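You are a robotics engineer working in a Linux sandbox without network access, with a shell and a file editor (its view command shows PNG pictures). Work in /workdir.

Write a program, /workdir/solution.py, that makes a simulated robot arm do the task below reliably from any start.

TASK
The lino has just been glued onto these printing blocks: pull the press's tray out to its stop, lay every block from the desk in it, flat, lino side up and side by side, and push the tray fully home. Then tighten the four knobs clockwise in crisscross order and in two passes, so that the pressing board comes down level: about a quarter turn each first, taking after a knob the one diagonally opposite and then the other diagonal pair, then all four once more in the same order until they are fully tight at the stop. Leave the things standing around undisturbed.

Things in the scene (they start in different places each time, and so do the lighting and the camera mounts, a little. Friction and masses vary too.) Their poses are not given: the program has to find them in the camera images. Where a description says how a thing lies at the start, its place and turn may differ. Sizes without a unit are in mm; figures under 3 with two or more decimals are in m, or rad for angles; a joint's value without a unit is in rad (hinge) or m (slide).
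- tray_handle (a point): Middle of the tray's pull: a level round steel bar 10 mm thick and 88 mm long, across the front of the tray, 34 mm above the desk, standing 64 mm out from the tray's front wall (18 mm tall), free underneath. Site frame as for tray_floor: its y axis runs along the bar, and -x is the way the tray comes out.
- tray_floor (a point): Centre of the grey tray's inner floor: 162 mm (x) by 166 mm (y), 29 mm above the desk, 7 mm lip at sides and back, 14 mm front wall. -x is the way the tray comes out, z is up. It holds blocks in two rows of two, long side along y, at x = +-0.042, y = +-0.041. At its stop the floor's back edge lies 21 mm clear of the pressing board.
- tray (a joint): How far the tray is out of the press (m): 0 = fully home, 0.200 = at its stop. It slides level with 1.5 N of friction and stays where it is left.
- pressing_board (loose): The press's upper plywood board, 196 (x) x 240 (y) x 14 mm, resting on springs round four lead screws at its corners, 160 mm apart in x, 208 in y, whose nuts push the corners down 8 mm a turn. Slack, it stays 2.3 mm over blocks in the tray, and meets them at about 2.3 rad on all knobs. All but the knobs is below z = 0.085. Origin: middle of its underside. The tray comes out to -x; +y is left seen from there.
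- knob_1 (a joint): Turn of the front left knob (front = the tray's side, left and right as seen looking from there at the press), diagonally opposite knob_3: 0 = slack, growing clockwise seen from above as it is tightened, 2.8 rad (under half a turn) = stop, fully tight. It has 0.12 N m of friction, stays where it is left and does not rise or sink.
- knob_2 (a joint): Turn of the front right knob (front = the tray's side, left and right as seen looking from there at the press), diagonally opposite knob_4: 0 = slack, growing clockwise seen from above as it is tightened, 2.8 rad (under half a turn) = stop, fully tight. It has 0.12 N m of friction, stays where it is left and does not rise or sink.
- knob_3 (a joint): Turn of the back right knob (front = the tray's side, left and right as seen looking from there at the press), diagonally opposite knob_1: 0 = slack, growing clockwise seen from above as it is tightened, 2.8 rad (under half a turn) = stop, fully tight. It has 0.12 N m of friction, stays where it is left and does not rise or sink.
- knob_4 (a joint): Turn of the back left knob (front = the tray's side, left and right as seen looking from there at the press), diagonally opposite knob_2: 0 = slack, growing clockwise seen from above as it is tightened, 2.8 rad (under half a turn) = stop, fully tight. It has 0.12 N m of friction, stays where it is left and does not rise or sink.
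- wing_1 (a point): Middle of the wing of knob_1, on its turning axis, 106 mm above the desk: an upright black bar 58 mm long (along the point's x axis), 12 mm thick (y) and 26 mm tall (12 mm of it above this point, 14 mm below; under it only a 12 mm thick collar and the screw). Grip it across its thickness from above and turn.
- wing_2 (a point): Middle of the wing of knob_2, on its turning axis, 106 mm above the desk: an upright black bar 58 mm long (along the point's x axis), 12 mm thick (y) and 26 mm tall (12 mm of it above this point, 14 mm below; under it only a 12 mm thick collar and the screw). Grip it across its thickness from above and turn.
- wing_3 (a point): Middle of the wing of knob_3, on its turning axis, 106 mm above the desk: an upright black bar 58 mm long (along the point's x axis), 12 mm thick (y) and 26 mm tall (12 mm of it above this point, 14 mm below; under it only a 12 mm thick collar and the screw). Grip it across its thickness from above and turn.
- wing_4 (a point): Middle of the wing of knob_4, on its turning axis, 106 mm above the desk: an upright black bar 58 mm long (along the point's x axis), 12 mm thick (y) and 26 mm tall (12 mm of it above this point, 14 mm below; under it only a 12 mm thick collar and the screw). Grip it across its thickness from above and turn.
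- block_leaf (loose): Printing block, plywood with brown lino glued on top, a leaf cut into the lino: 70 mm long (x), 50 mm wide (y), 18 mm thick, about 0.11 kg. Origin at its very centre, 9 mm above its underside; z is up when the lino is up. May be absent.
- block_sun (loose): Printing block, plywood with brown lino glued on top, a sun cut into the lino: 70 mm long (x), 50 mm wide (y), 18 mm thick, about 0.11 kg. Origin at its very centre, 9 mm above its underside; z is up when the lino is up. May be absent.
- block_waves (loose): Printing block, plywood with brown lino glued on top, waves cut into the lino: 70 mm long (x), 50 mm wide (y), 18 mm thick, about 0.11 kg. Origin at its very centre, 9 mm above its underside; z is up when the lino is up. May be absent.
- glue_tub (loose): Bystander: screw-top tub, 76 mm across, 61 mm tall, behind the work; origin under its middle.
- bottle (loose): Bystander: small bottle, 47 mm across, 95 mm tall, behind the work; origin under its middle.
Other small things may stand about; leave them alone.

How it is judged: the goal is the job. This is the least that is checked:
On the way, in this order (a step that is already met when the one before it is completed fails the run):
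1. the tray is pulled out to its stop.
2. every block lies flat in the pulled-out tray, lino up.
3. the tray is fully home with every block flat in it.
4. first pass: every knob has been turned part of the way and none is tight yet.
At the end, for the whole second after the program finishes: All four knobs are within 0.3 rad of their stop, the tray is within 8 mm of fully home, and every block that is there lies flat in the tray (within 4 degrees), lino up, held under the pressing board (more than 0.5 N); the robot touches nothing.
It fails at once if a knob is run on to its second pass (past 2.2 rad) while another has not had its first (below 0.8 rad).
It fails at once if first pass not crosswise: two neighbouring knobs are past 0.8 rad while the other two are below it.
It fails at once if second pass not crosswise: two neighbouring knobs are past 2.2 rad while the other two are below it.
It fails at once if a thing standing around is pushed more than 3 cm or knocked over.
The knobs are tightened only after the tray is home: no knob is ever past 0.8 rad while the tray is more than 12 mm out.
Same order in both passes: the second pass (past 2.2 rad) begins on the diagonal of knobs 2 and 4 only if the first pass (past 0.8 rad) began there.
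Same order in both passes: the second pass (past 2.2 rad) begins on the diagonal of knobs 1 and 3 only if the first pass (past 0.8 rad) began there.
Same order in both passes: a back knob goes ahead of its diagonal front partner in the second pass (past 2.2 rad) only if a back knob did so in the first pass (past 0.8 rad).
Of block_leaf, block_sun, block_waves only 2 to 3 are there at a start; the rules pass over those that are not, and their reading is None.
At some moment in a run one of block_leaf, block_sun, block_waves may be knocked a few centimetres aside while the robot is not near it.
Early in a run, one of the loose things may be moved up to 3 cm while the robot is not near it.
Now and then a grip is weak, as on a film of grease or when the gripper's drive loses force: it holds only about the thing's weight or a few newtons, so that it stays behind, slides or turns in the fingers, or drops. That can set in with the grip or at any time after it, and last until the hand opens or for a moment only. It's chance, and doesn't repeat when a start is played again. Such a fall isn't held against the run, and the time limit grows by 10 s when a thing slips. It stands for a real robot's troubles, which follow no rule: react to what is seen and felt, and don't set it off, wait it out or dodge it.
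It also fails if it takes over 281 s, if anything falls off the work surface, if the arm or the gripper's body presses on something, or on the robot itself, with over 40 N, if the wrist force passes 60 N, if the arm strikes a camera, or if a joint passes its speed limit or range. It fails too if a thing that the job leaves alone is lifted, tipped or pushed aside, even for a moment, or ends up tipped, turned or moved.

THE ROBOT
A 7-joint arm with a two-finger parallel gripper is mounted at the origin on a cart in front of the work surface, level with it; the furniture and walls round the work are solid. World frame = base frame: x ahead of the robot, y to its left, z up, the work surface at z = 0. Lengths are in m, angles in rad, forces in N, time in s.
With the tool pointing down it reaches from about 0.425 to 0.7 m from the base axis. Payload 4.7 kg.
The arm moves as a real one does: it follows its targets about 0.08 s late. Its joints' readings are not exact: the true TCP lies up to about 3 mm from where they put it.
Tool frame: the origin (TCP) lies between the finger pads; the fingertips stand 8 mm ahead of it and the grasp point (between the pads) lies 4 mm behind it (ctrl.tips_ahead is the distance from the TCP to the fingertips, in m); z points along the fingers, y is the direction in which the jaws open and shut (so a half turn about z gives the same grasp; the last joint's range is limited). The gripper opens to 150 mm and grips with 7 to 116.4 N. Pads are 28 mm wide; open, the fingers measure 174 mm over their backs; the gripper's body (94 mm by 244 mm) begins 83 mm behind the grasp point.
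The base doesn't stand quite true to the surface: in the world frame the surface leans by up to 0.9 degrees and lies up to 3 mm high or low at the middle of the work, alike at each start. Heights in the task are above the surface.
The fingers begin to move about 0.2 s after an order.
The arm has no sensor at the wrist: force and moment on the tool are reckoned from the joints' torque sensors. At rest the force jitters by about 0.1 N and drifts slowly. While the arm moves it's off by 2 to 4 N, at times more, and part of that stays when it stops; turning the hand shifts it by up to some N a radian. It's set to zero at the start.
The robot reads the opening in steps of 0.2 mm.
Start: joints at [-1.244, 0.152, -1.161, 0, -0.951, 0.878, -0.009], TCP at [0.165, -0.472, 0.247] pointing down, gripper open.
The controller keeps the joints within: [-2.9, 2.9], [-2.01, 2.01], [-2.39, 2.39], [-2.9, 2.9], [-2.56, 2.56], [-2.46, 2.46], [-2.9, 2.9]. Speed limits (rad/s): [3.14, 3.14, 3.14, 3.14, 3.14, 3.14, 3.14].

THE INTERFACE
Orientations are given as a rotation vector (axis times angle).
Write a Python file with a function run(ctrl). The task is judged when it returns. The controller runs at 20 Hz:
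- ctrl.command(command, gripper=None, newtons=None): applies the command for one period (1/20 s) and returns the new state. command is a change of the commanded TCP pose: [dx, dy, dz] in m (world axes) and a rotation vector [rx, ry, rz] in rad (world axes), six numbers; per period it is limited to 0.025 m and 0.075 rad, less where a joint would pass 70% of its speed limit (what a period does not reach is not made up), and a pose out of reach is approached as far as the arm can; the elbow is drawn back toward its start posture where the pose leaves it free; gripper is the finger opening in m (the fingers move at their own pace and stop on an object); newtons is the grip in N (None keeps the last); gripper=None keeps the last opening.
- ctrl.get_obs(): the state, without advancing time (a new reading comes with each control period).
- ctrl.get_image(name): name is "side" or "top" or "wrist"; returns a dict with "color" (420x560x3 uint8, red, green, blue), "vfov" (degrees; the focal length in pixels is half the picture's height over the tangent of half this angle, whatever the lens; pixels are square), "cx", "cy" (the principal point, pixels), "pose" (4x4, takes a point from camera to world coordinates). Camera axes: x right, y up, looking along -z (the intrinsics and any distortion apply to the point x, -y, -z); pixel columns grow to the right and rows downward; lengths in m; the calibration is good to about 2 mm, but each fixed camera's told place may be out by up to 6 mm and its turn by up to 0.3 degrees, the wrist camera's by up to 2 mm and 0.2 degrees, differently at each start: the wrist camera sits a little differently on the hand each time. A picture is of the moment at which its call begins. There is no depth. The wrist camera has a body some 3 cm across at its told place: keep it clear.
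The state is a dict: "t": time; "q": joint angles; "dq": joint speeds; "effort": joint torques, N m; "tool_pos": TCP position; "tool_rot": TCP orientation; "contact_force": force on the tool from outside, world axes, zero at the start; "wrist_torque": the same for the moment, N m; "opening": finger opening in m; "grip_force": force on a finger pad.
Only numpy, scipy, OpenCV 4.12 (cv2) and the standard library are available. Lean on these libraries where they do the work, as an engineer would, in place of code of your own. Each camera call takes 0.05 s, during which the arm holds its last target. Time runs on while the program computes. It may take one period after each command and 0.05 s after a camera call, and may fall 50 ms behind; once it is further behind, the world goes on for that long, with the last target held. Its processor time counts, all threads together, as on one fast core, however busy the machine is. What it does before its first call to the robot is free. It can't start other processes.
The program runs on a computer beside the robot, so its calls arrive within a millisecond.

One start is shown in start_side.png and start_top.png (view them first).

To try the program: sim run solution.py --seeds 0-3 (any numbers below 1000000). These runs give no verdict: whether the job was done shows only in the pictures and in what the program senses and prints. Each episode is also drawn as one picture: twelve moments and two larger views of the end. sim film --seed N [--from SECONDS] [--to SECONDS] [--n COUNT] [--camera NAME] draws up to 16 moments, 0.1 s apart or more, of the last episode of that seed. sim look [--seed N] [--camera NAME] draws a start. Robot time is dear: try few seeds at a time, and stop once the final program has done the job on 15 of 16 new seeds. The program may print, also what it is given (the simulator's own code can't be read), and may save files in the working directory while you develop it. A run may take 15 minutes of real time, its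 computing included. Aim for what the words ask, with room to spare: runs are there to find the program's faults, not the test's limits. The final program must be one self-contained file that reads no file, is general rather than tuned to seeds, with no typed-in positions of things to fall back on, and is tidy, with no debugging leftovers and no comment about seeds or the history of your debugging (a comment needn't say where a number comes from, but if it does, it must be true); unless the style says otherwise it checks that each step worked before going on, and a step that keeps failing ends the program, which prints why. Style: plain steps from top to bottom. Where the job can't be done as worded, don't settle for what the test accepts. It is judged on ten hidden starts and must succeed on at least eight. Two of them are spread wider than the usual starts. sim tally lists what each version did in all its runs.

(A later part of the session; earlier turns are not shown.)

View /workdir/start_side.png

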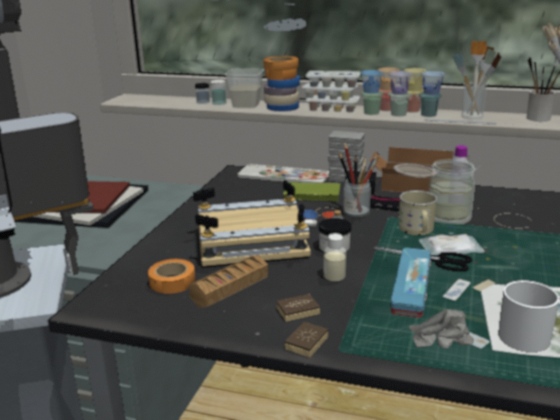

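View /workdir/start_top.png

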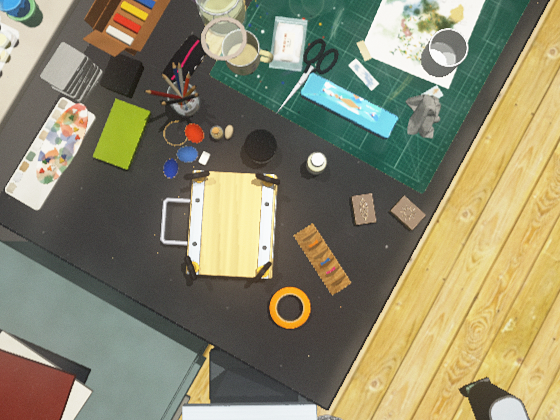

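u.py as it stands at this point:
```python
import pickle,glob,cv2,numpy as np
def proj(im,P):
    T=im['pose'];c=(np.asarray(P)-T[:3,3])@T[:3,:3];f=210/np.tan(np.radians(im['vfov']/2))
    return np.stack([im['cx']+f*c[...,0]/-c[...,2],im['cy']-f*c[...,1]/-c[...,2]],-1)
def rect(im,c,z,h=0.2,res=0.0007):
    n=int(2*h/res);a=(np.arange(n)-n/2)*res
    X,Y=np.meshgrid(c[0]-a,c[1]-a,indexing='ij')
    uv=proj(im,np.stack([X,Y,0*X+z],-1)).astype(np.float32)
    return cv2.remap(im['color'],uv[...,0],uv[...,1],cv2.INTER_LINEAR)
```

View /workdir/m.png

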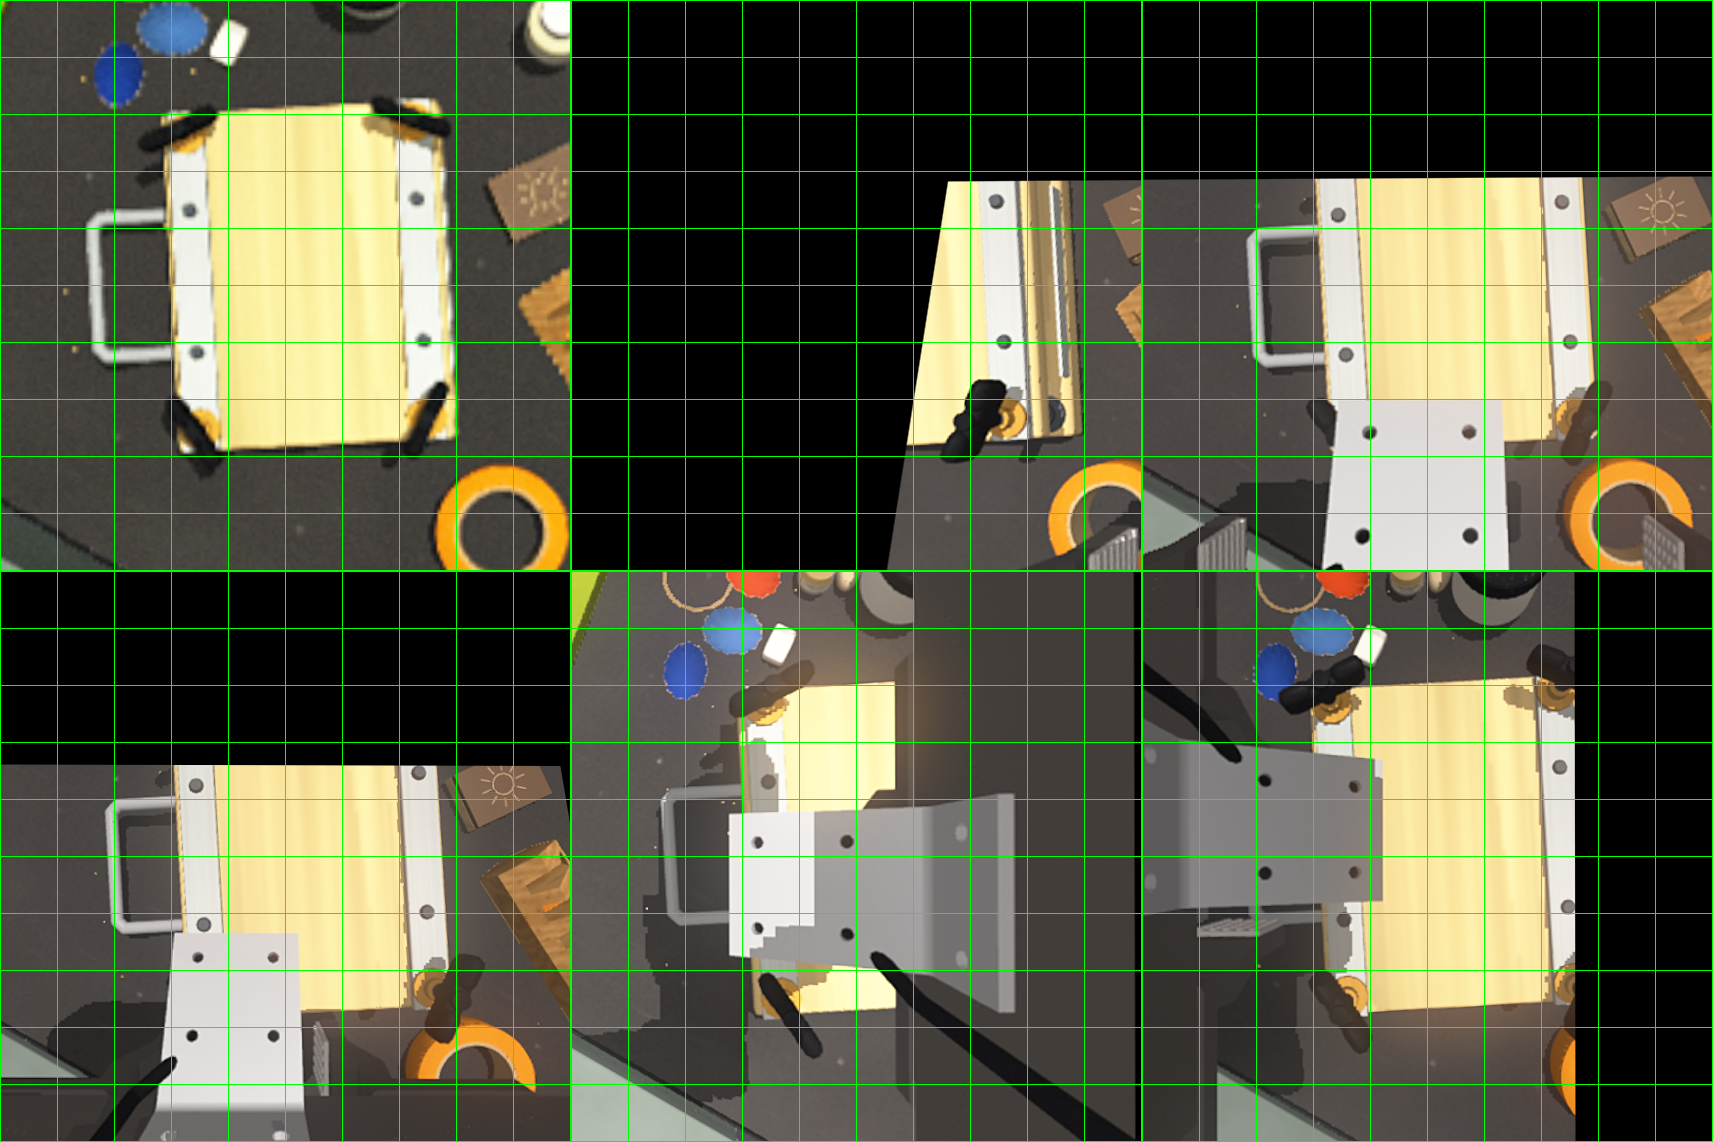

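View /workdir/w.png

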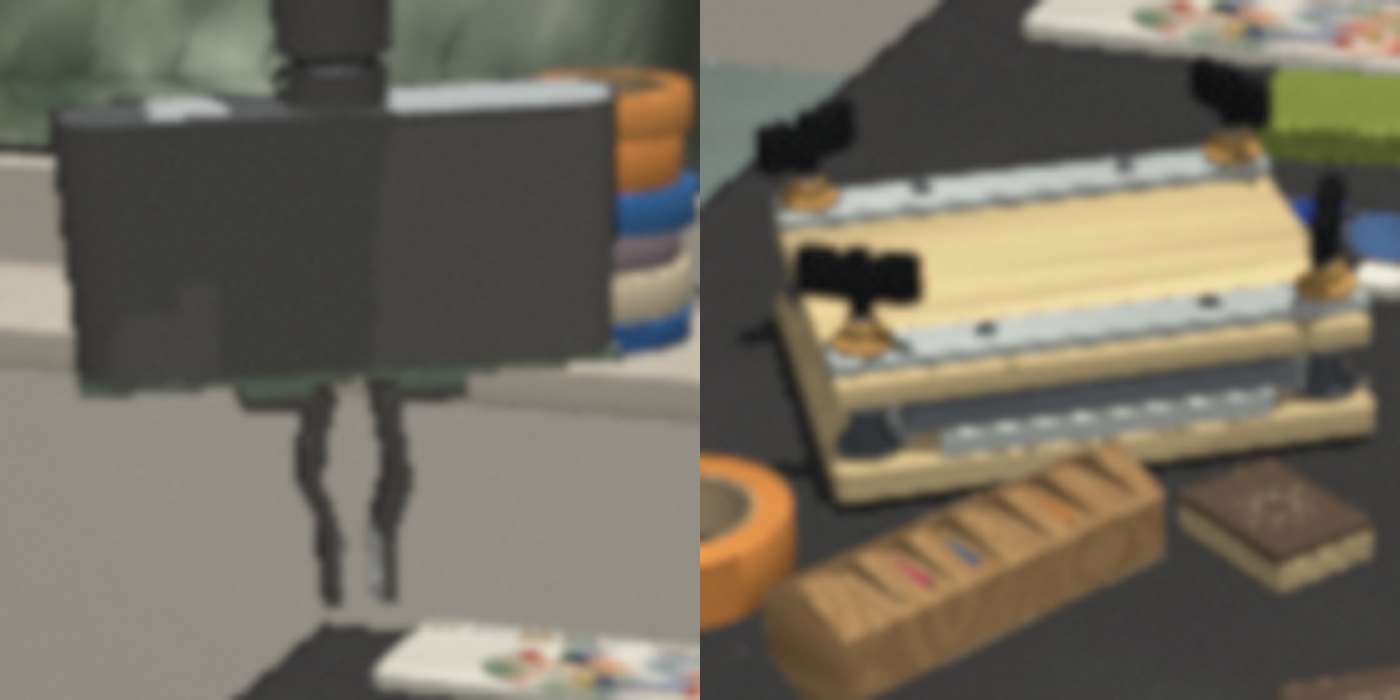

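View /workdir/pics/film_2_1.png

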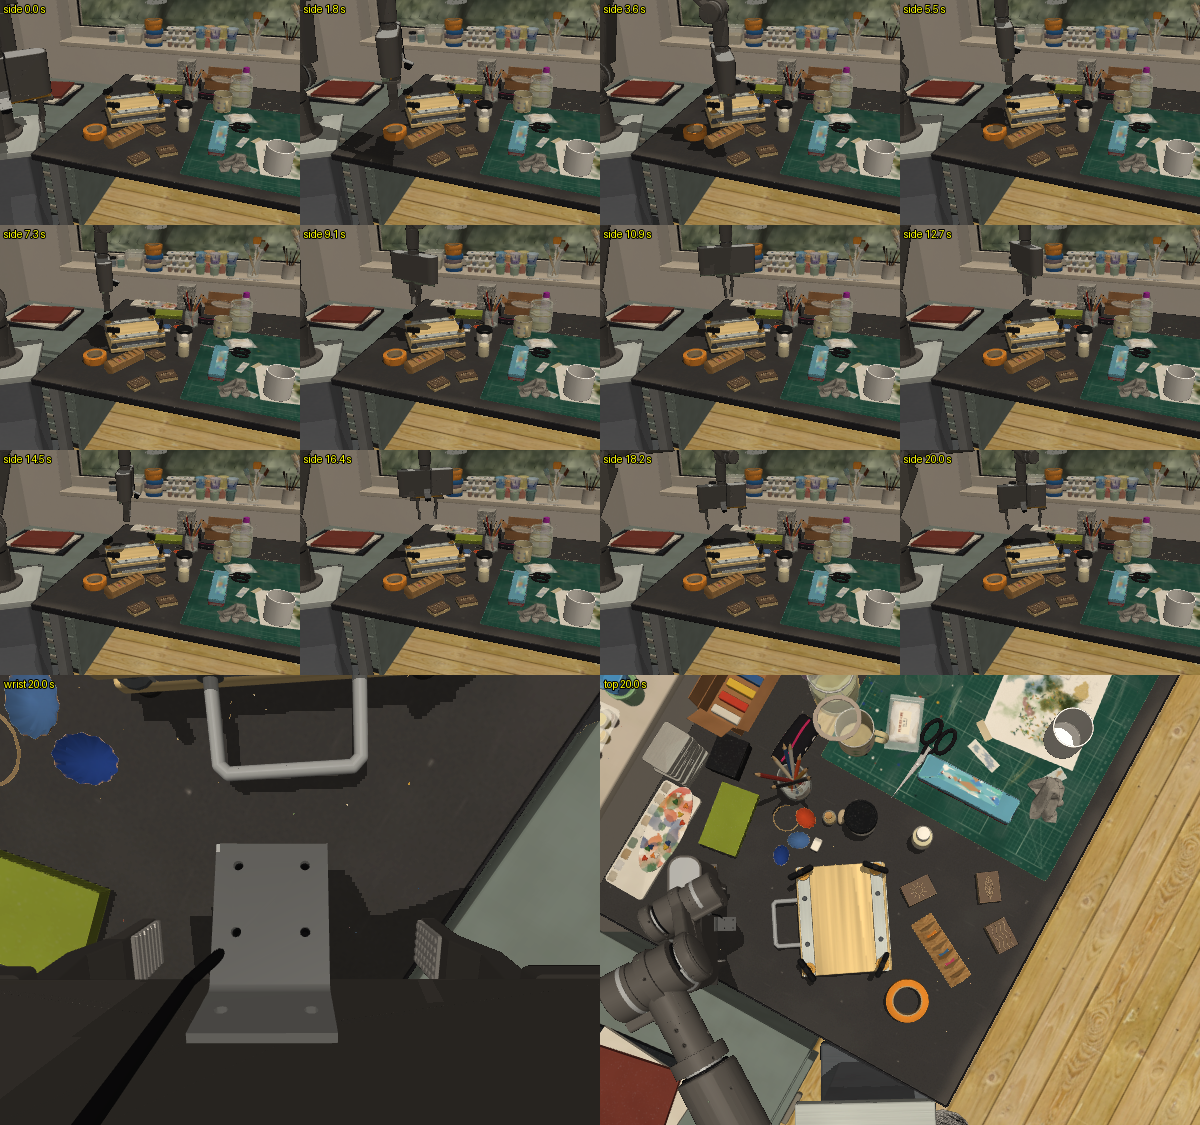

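```bash
cd /workdir; cat > a1.py <<'E'
from u import *
from scipy.spatial.transform import Rotation as R
from scipy.optimize import least_squares
np.set_printoptions(precision=4,suppress=True,linewidth=200)
L=pickle.load(open(sorted(glob.glob('d/p1_*'))[-1],'rb'))
for d in L:
    o=d['obs'];T=np.eye(4);T[:3,:3]=R.from_rotvec(o['tool_rot']).as_matrix();T[:3,3]=o['tool_pos']
    M=np.linalg.inv(T)@d['wrist']['pose'];print(M[:3,3],R.from_matrix(M[:3,:3]).as_rotvec())
B=np.array([[0.555+(285.5-r)*.0007,0.06+(285.5-c)*.0007,0.075] for c,r in [(196,214),(204,354),(420,201),(428,341)]])
obs=[];tiles=[]
for i in (1,2,3,4,5,6):
    im=L[i]['wrist'];g=im['color'].astype(float).mean(2)
    for k,b in enumerate(B):
        u,v=proj(im,b)
        if not(10<u<550 and 8<v<280) or (190<u<318 and v>154) or v>230: continue
        for it in range(3):
            p=cv2.getRectSubPix(g.astype(np.float32),(21,21),(u,v));yy,xx=np.mgrid[-10:11,-10:11]
            m=xx**2+yy**2<100
            hi=np.percentile(p[m],70);lo=p[m].min();w=(p<(hi+lo)/2+10)*m
            u+=(w*xx).sum()/w.sum();v+=(w*yy).sum()/w.sum()
        obs.append((i,k,u,v));tiles.append(cv2.resize(cv2.getRectSubPix(im['color'],(31,31),(u,v)),None,fx=5,fy=5,interpolation=0))
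def res(x): return np.concatenate([proj(L[i]['wrist'],x.reshape(4,3)[k])-(u,v) for i,k,u,v in obs])
s=least_squares(res,B.ravel(),loss='soft_l1');X=s.x.reshape(4,3);print(X)
for o,r in zip(obs,s.fun.reshape(-1,2)):print(o[:2],np.round(o[2:]),r)
print([np.linalg.norm(X[a]-X[b]) for a,b in[(0,1),(2,3),(0,2),(1,3)]])
t=np.hstack(tiles);t=cv2.resize(t,(1680,int(155*1680/t.shape[1])))
z=cv2.resize(L[2]['wrist']['color'][:235,120:456],None,fx=5,fy=5,interpolation=0)
cv2.imwrite('m.png',np.vstack([t,z])[:,:,::-1])
E
python3 a1.py
```

View /workdir/m.png

```text
[-0.0669 -0.006  -0.1949] [ 2.1083 -2.1074 -0.2286]
[-0.0669 -0.006  -0.1949] [ 2.1083 -2.1074 -0.2286]
[-0.0669 -0.006  -0.1949] [ 2.1083 -2.1074 -0.2286]
[-0.0669 -0.006  -0.1949] [ 2.1083 -2.1074 -0.2286]
[-0.0669 -0.006  -0.1949] [ 2.1083 -2.1074 -0.2286]
[-0.0669 -0.006  -0.1949] [ 2.1083 -2.1074 -0.2286]
[-0.0669 -0.006  -0.1949] [ 2.1083 -2.1074 -0.2286]
[-0.0669 -0.006  -0.1949] [ 2.1083 -2.1075 -0.2286]
[[ 0.605   0.1227  0.0749]
 [ 0.5072  0.1227  0.0475]
 [ 0.6163 -0.0344  0.069 ]
 [ 0.5164 -0.0405  0.0704]]
(1, 2) [35. 15.] [ 0.56   -0.1894]
(1, 3) [ 53. 115.] [ 0.4919 -0.1528]
(2, 2) [53. 73.] [-0.2616 -0.1865]
(2, 3) [ 78. 203.] [-0.2692  0.3292]
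(3, 0) [197.  28.] [ 0.0806 -0.5475]
(3, 1) [207. 130.] [0.6895 0.229 ]
(3, 2) [355.  19.] [-0.5329 -0.79  ]
(3, 3) [356. 122.] [-0.09   -0.3637]
(4, 0) [216.  21.] [ 0.3241 -0.3486]
(4, 1) [228. 153.] [-1.0118 -0.6038]
(4, 3) [422. 141.] [-0.0011  0.0704]
(5, 0) [333. 189.] [-2.5958 -0.572 ]
(6, 1) [323. 190.] [ 0.4476 -0.3101]
(6, 2) [202.  13.] [ 3.076  -0.3152]
[np.float64(0.10164037956278649), np.float64(0.10014459050840953), np.float64(0.15754278115482978), np.float64(0.1650297417718435)]
```

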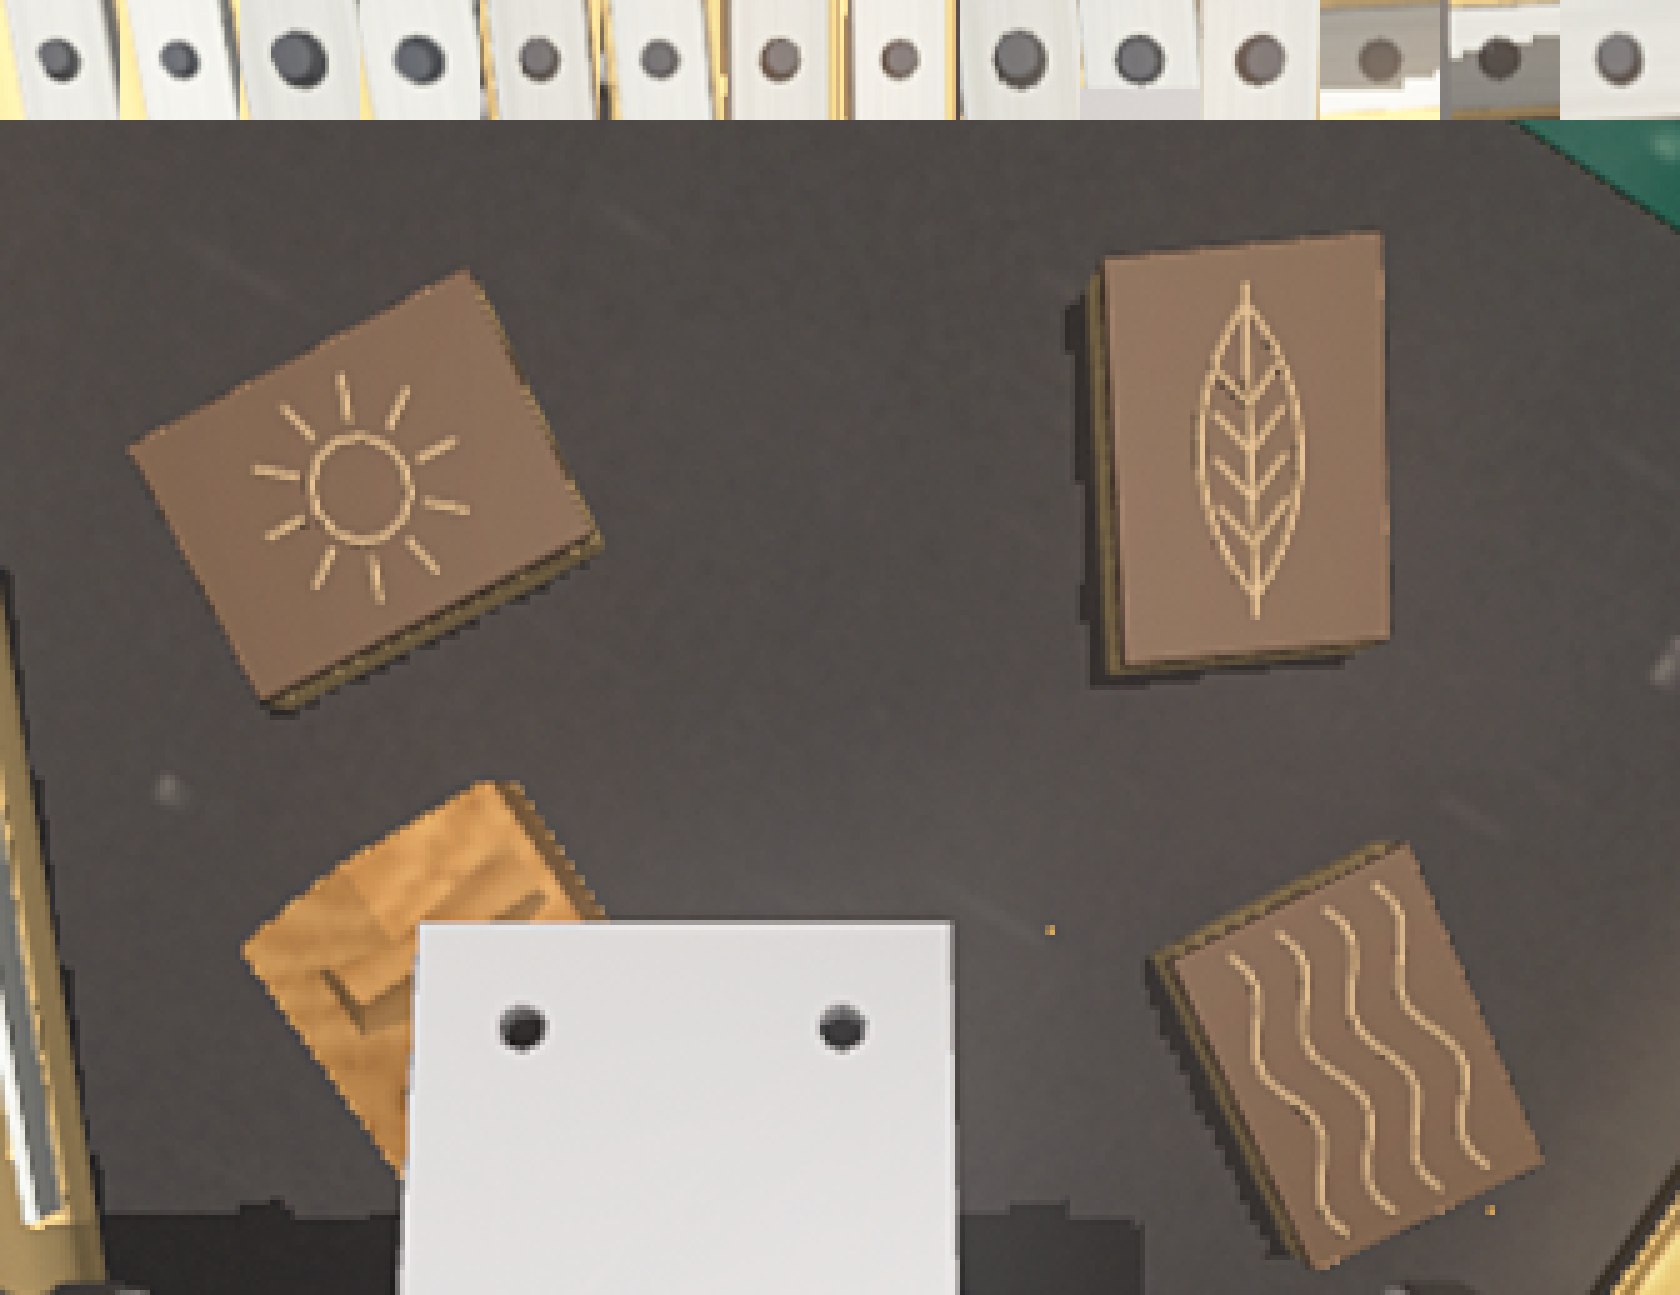

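```bash
cd /workdir; time (seq 7 36 | xargs -P 4 -I{} sim look --seed {} --camera top >/dev/null); for s in 2 3 4 5; do cp pics/look_$s.png d/top_$s.png; done; for s in $(seq 1 36); do cp pics/look_$s.png d/top_$s.png; done; for s in 2 3 4 5 6 7; do sim look --seed $s --camera wrist >/dev/null; cp pics/look_$s.png d/wr_$s.png; done
python3 -c "
import cv2,numpy as np
im=[cv2.imread(f'd/top_{i}.png')[100:340,140:460] for i in range(7,37)]
cv2.imwrite('m.png',np.vstack([np.hstack(im[i:i+6]) for i in range(0,30,6)]))
im=[cv2.imread(f'd/wr_{i}.png') for i in range(2,8)]
cv2.imwrite('w.png',np.vstack([np.hstack(im[:3]),np.hstack(im[3:])]))"
```

View /workdir/m.png

View /workdir/w.png

```text

real	1m8.461s
user	0m1.860s
sys	0m0.588s
```

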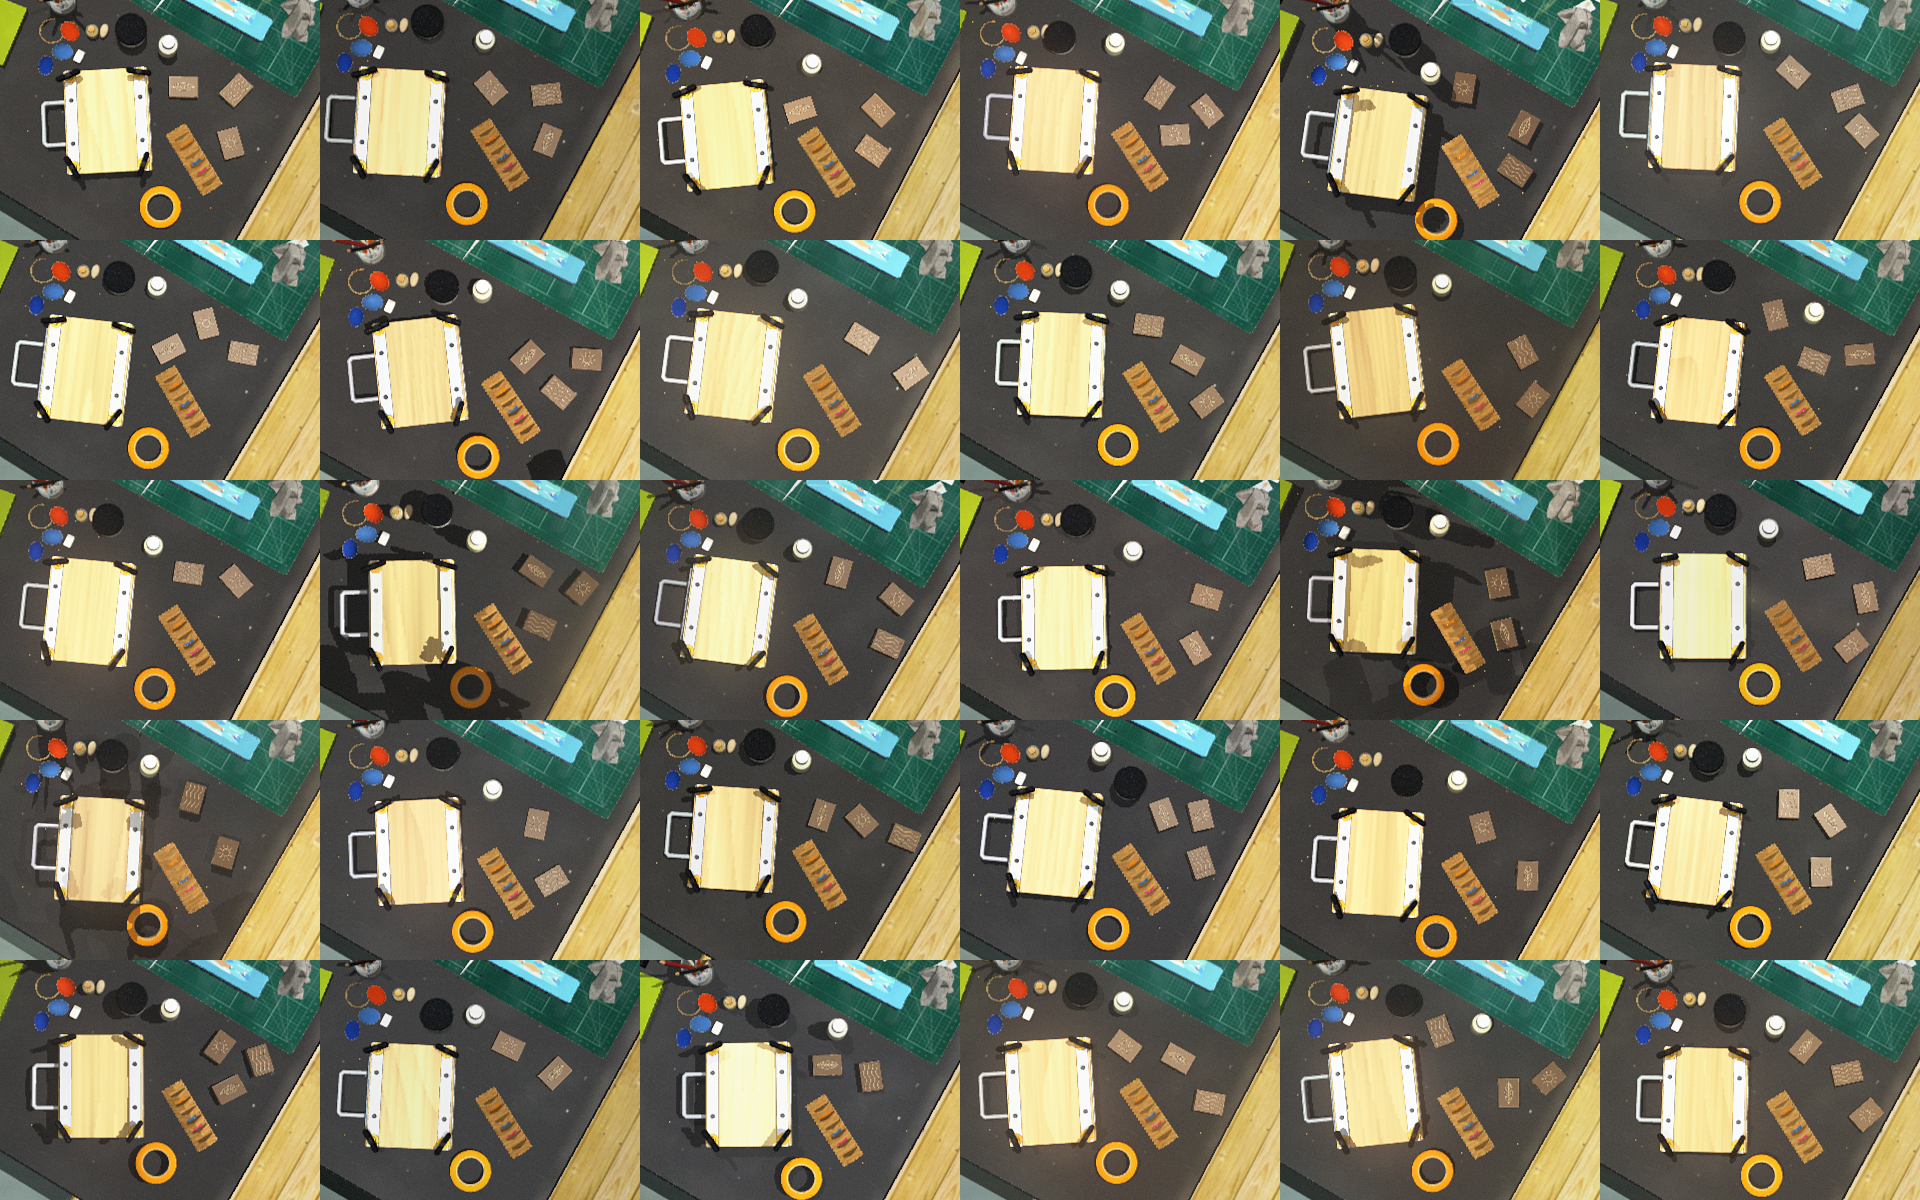

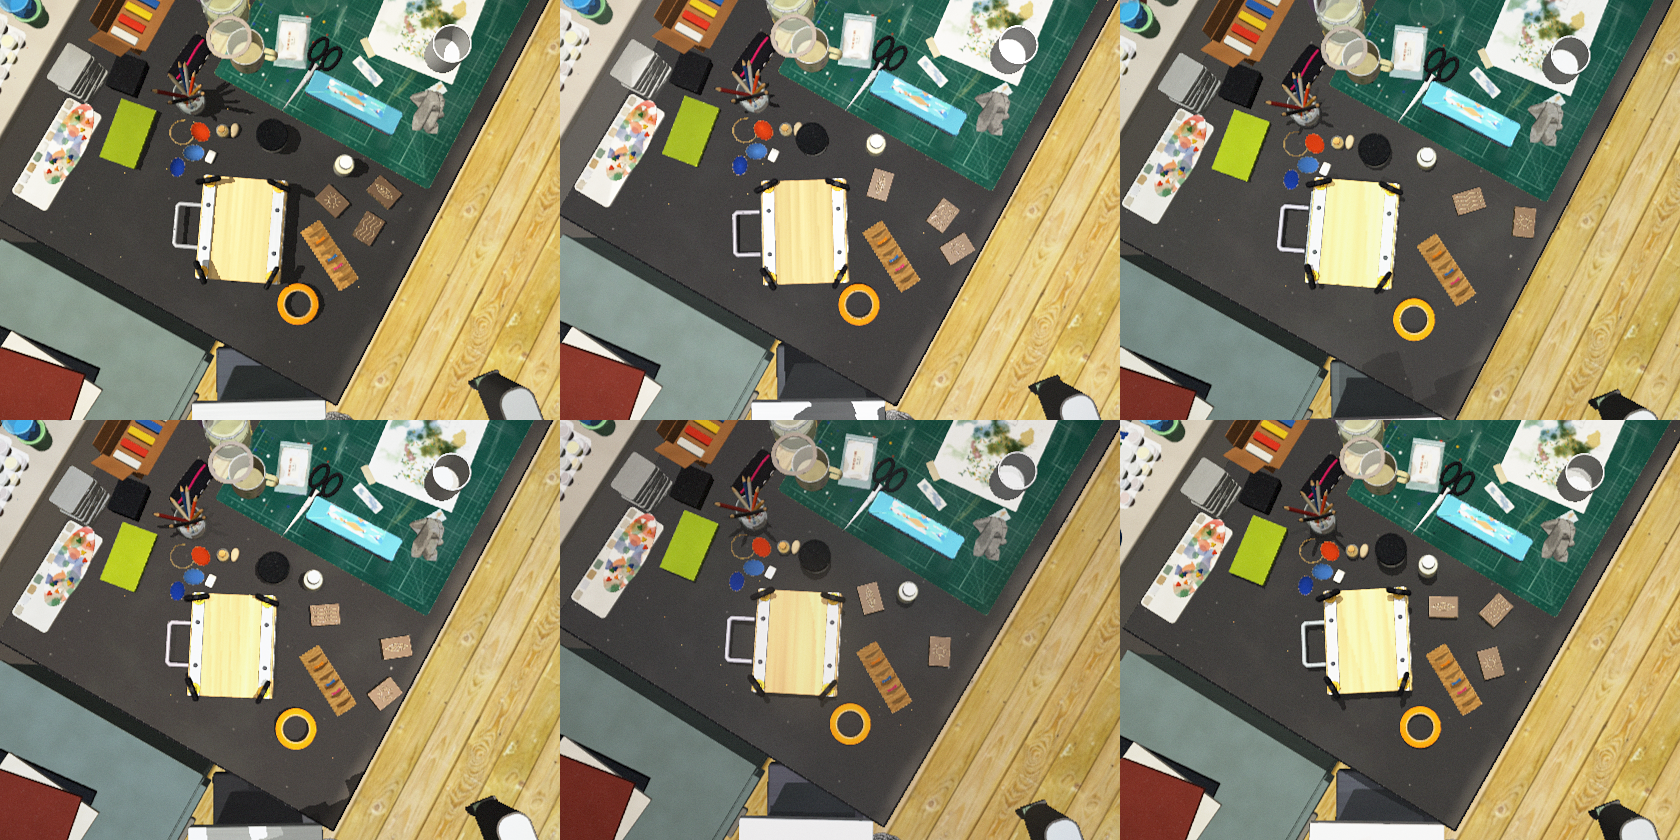

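```bash
cd /workdir; sim look --seed 2 --camera wrist; cat > a2.py <<'E'
from u import *
from scipy.spatial.transform import Rotation as R
L=pickle.load(open(sorted(glob.glob('d/p1_*'))[-1],'rb'))
T=[]
for i in (11,20,23,25,15,30,17,34,3,36):
    im=cv2.imread(f'd/top_{i}.png')[130:330,260:460]
    f=cv2.GaussianBlur(im.astype(np.float32),(0,0),1.2);b,g,r=cv2.split(f);s=r+g+b
    T.append(np.vstack([im]+[cv2.applyColorMap(np.clip(x,0,255).astype(np.uint8),cv2.COLORMAP_TURBO) for x in((r-g)/s*1700,(r-b)/s*700,((r-g)-.6*(g-b))/s*3000)]))
cv2.imwrite('m.png',np.hstack(T))
T=[]
for i in (5,7,3):
    d=L[i];o=d['obs'];Rt=R.from_rotvec(o['tool_rot']);im=d['side']
    a,b=np.meshgrid(np.arange(-.14,.14,.0005),np.arange(-.26,.04,.0005))
    P=np.stack([0*a,a,b] if i!=3 else [a,0*a,b],-1)@Rt.as_matrix().T+o['tool_pos']
    uv=proj(im,P).astype(np.float32);k=cv2.remap(im['color'],uv[...,0],uv[...,1],cv2.INTER_CUBIC)[:,:,::-1].copy()
    k=np.clip(k*1.6,0,255).astype(np.uint8);k[::40]=(0,255,0);k[:,::40]=(0,255,0);T.append(k)
cv2.imwrite('w.png',np.hstack(T))
E
python3 a2.py
```

View /workdir/m.png

View /workdir/w.png

```text
picture: /workdir/pics/look_43.png
```

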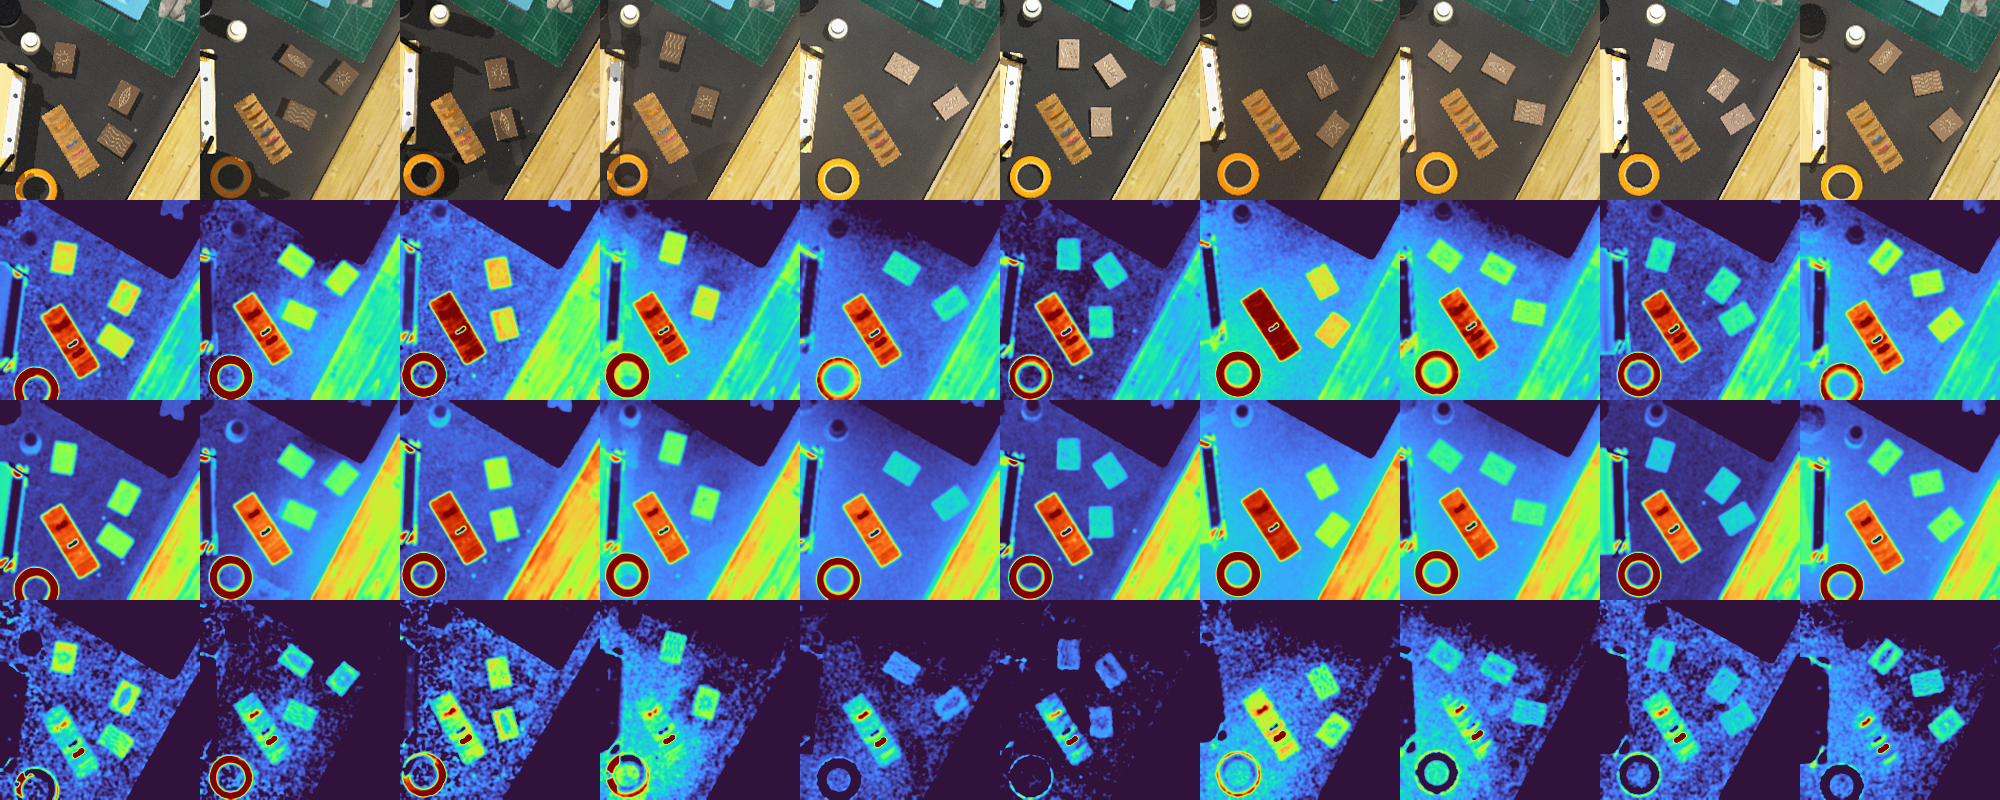

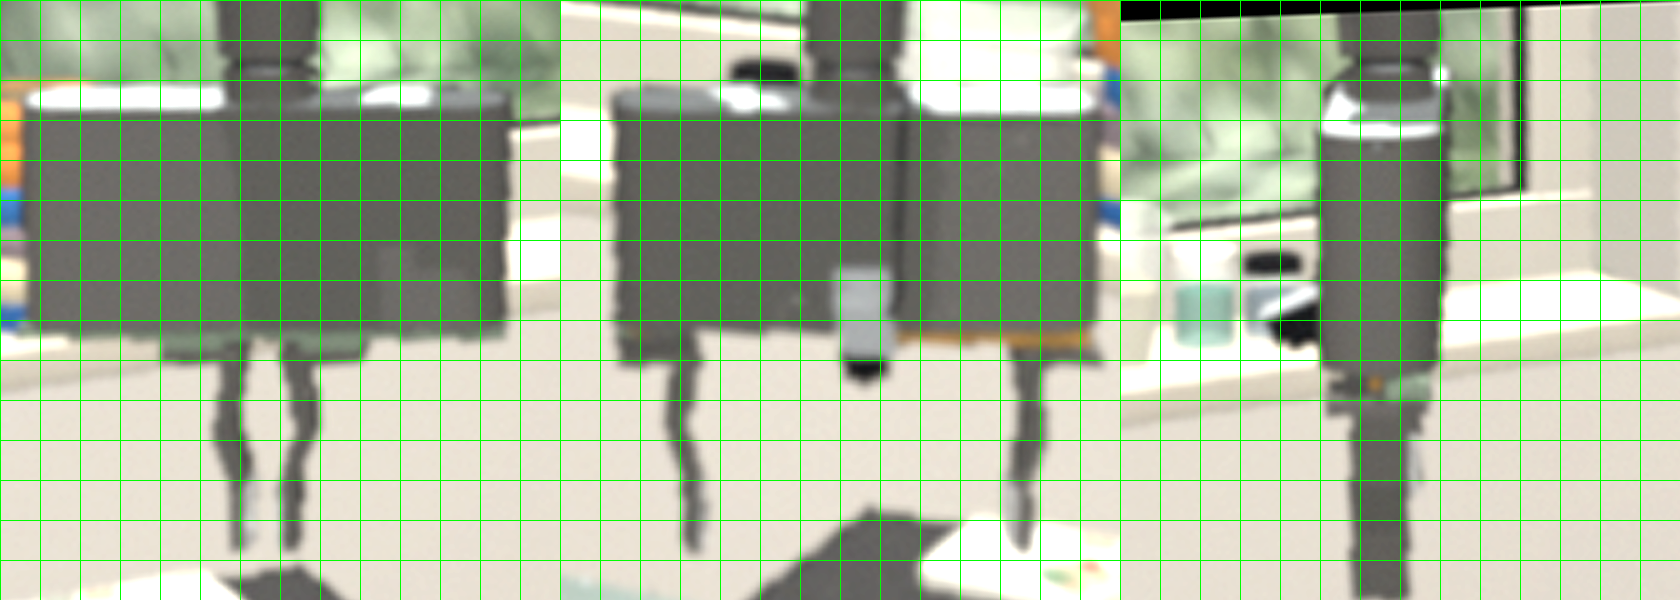

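```bash
cd /workdir; python3 -c "
import cv2,numpy as np
im=[cv2.imread(f'pics/look_{i}.png') for i in range(37,43)]
cv2.imwrite('w.png',np.vstack([np.hstack(im[:3]),np.hstack(im[3:])]))"
```

View /workdir/w.png

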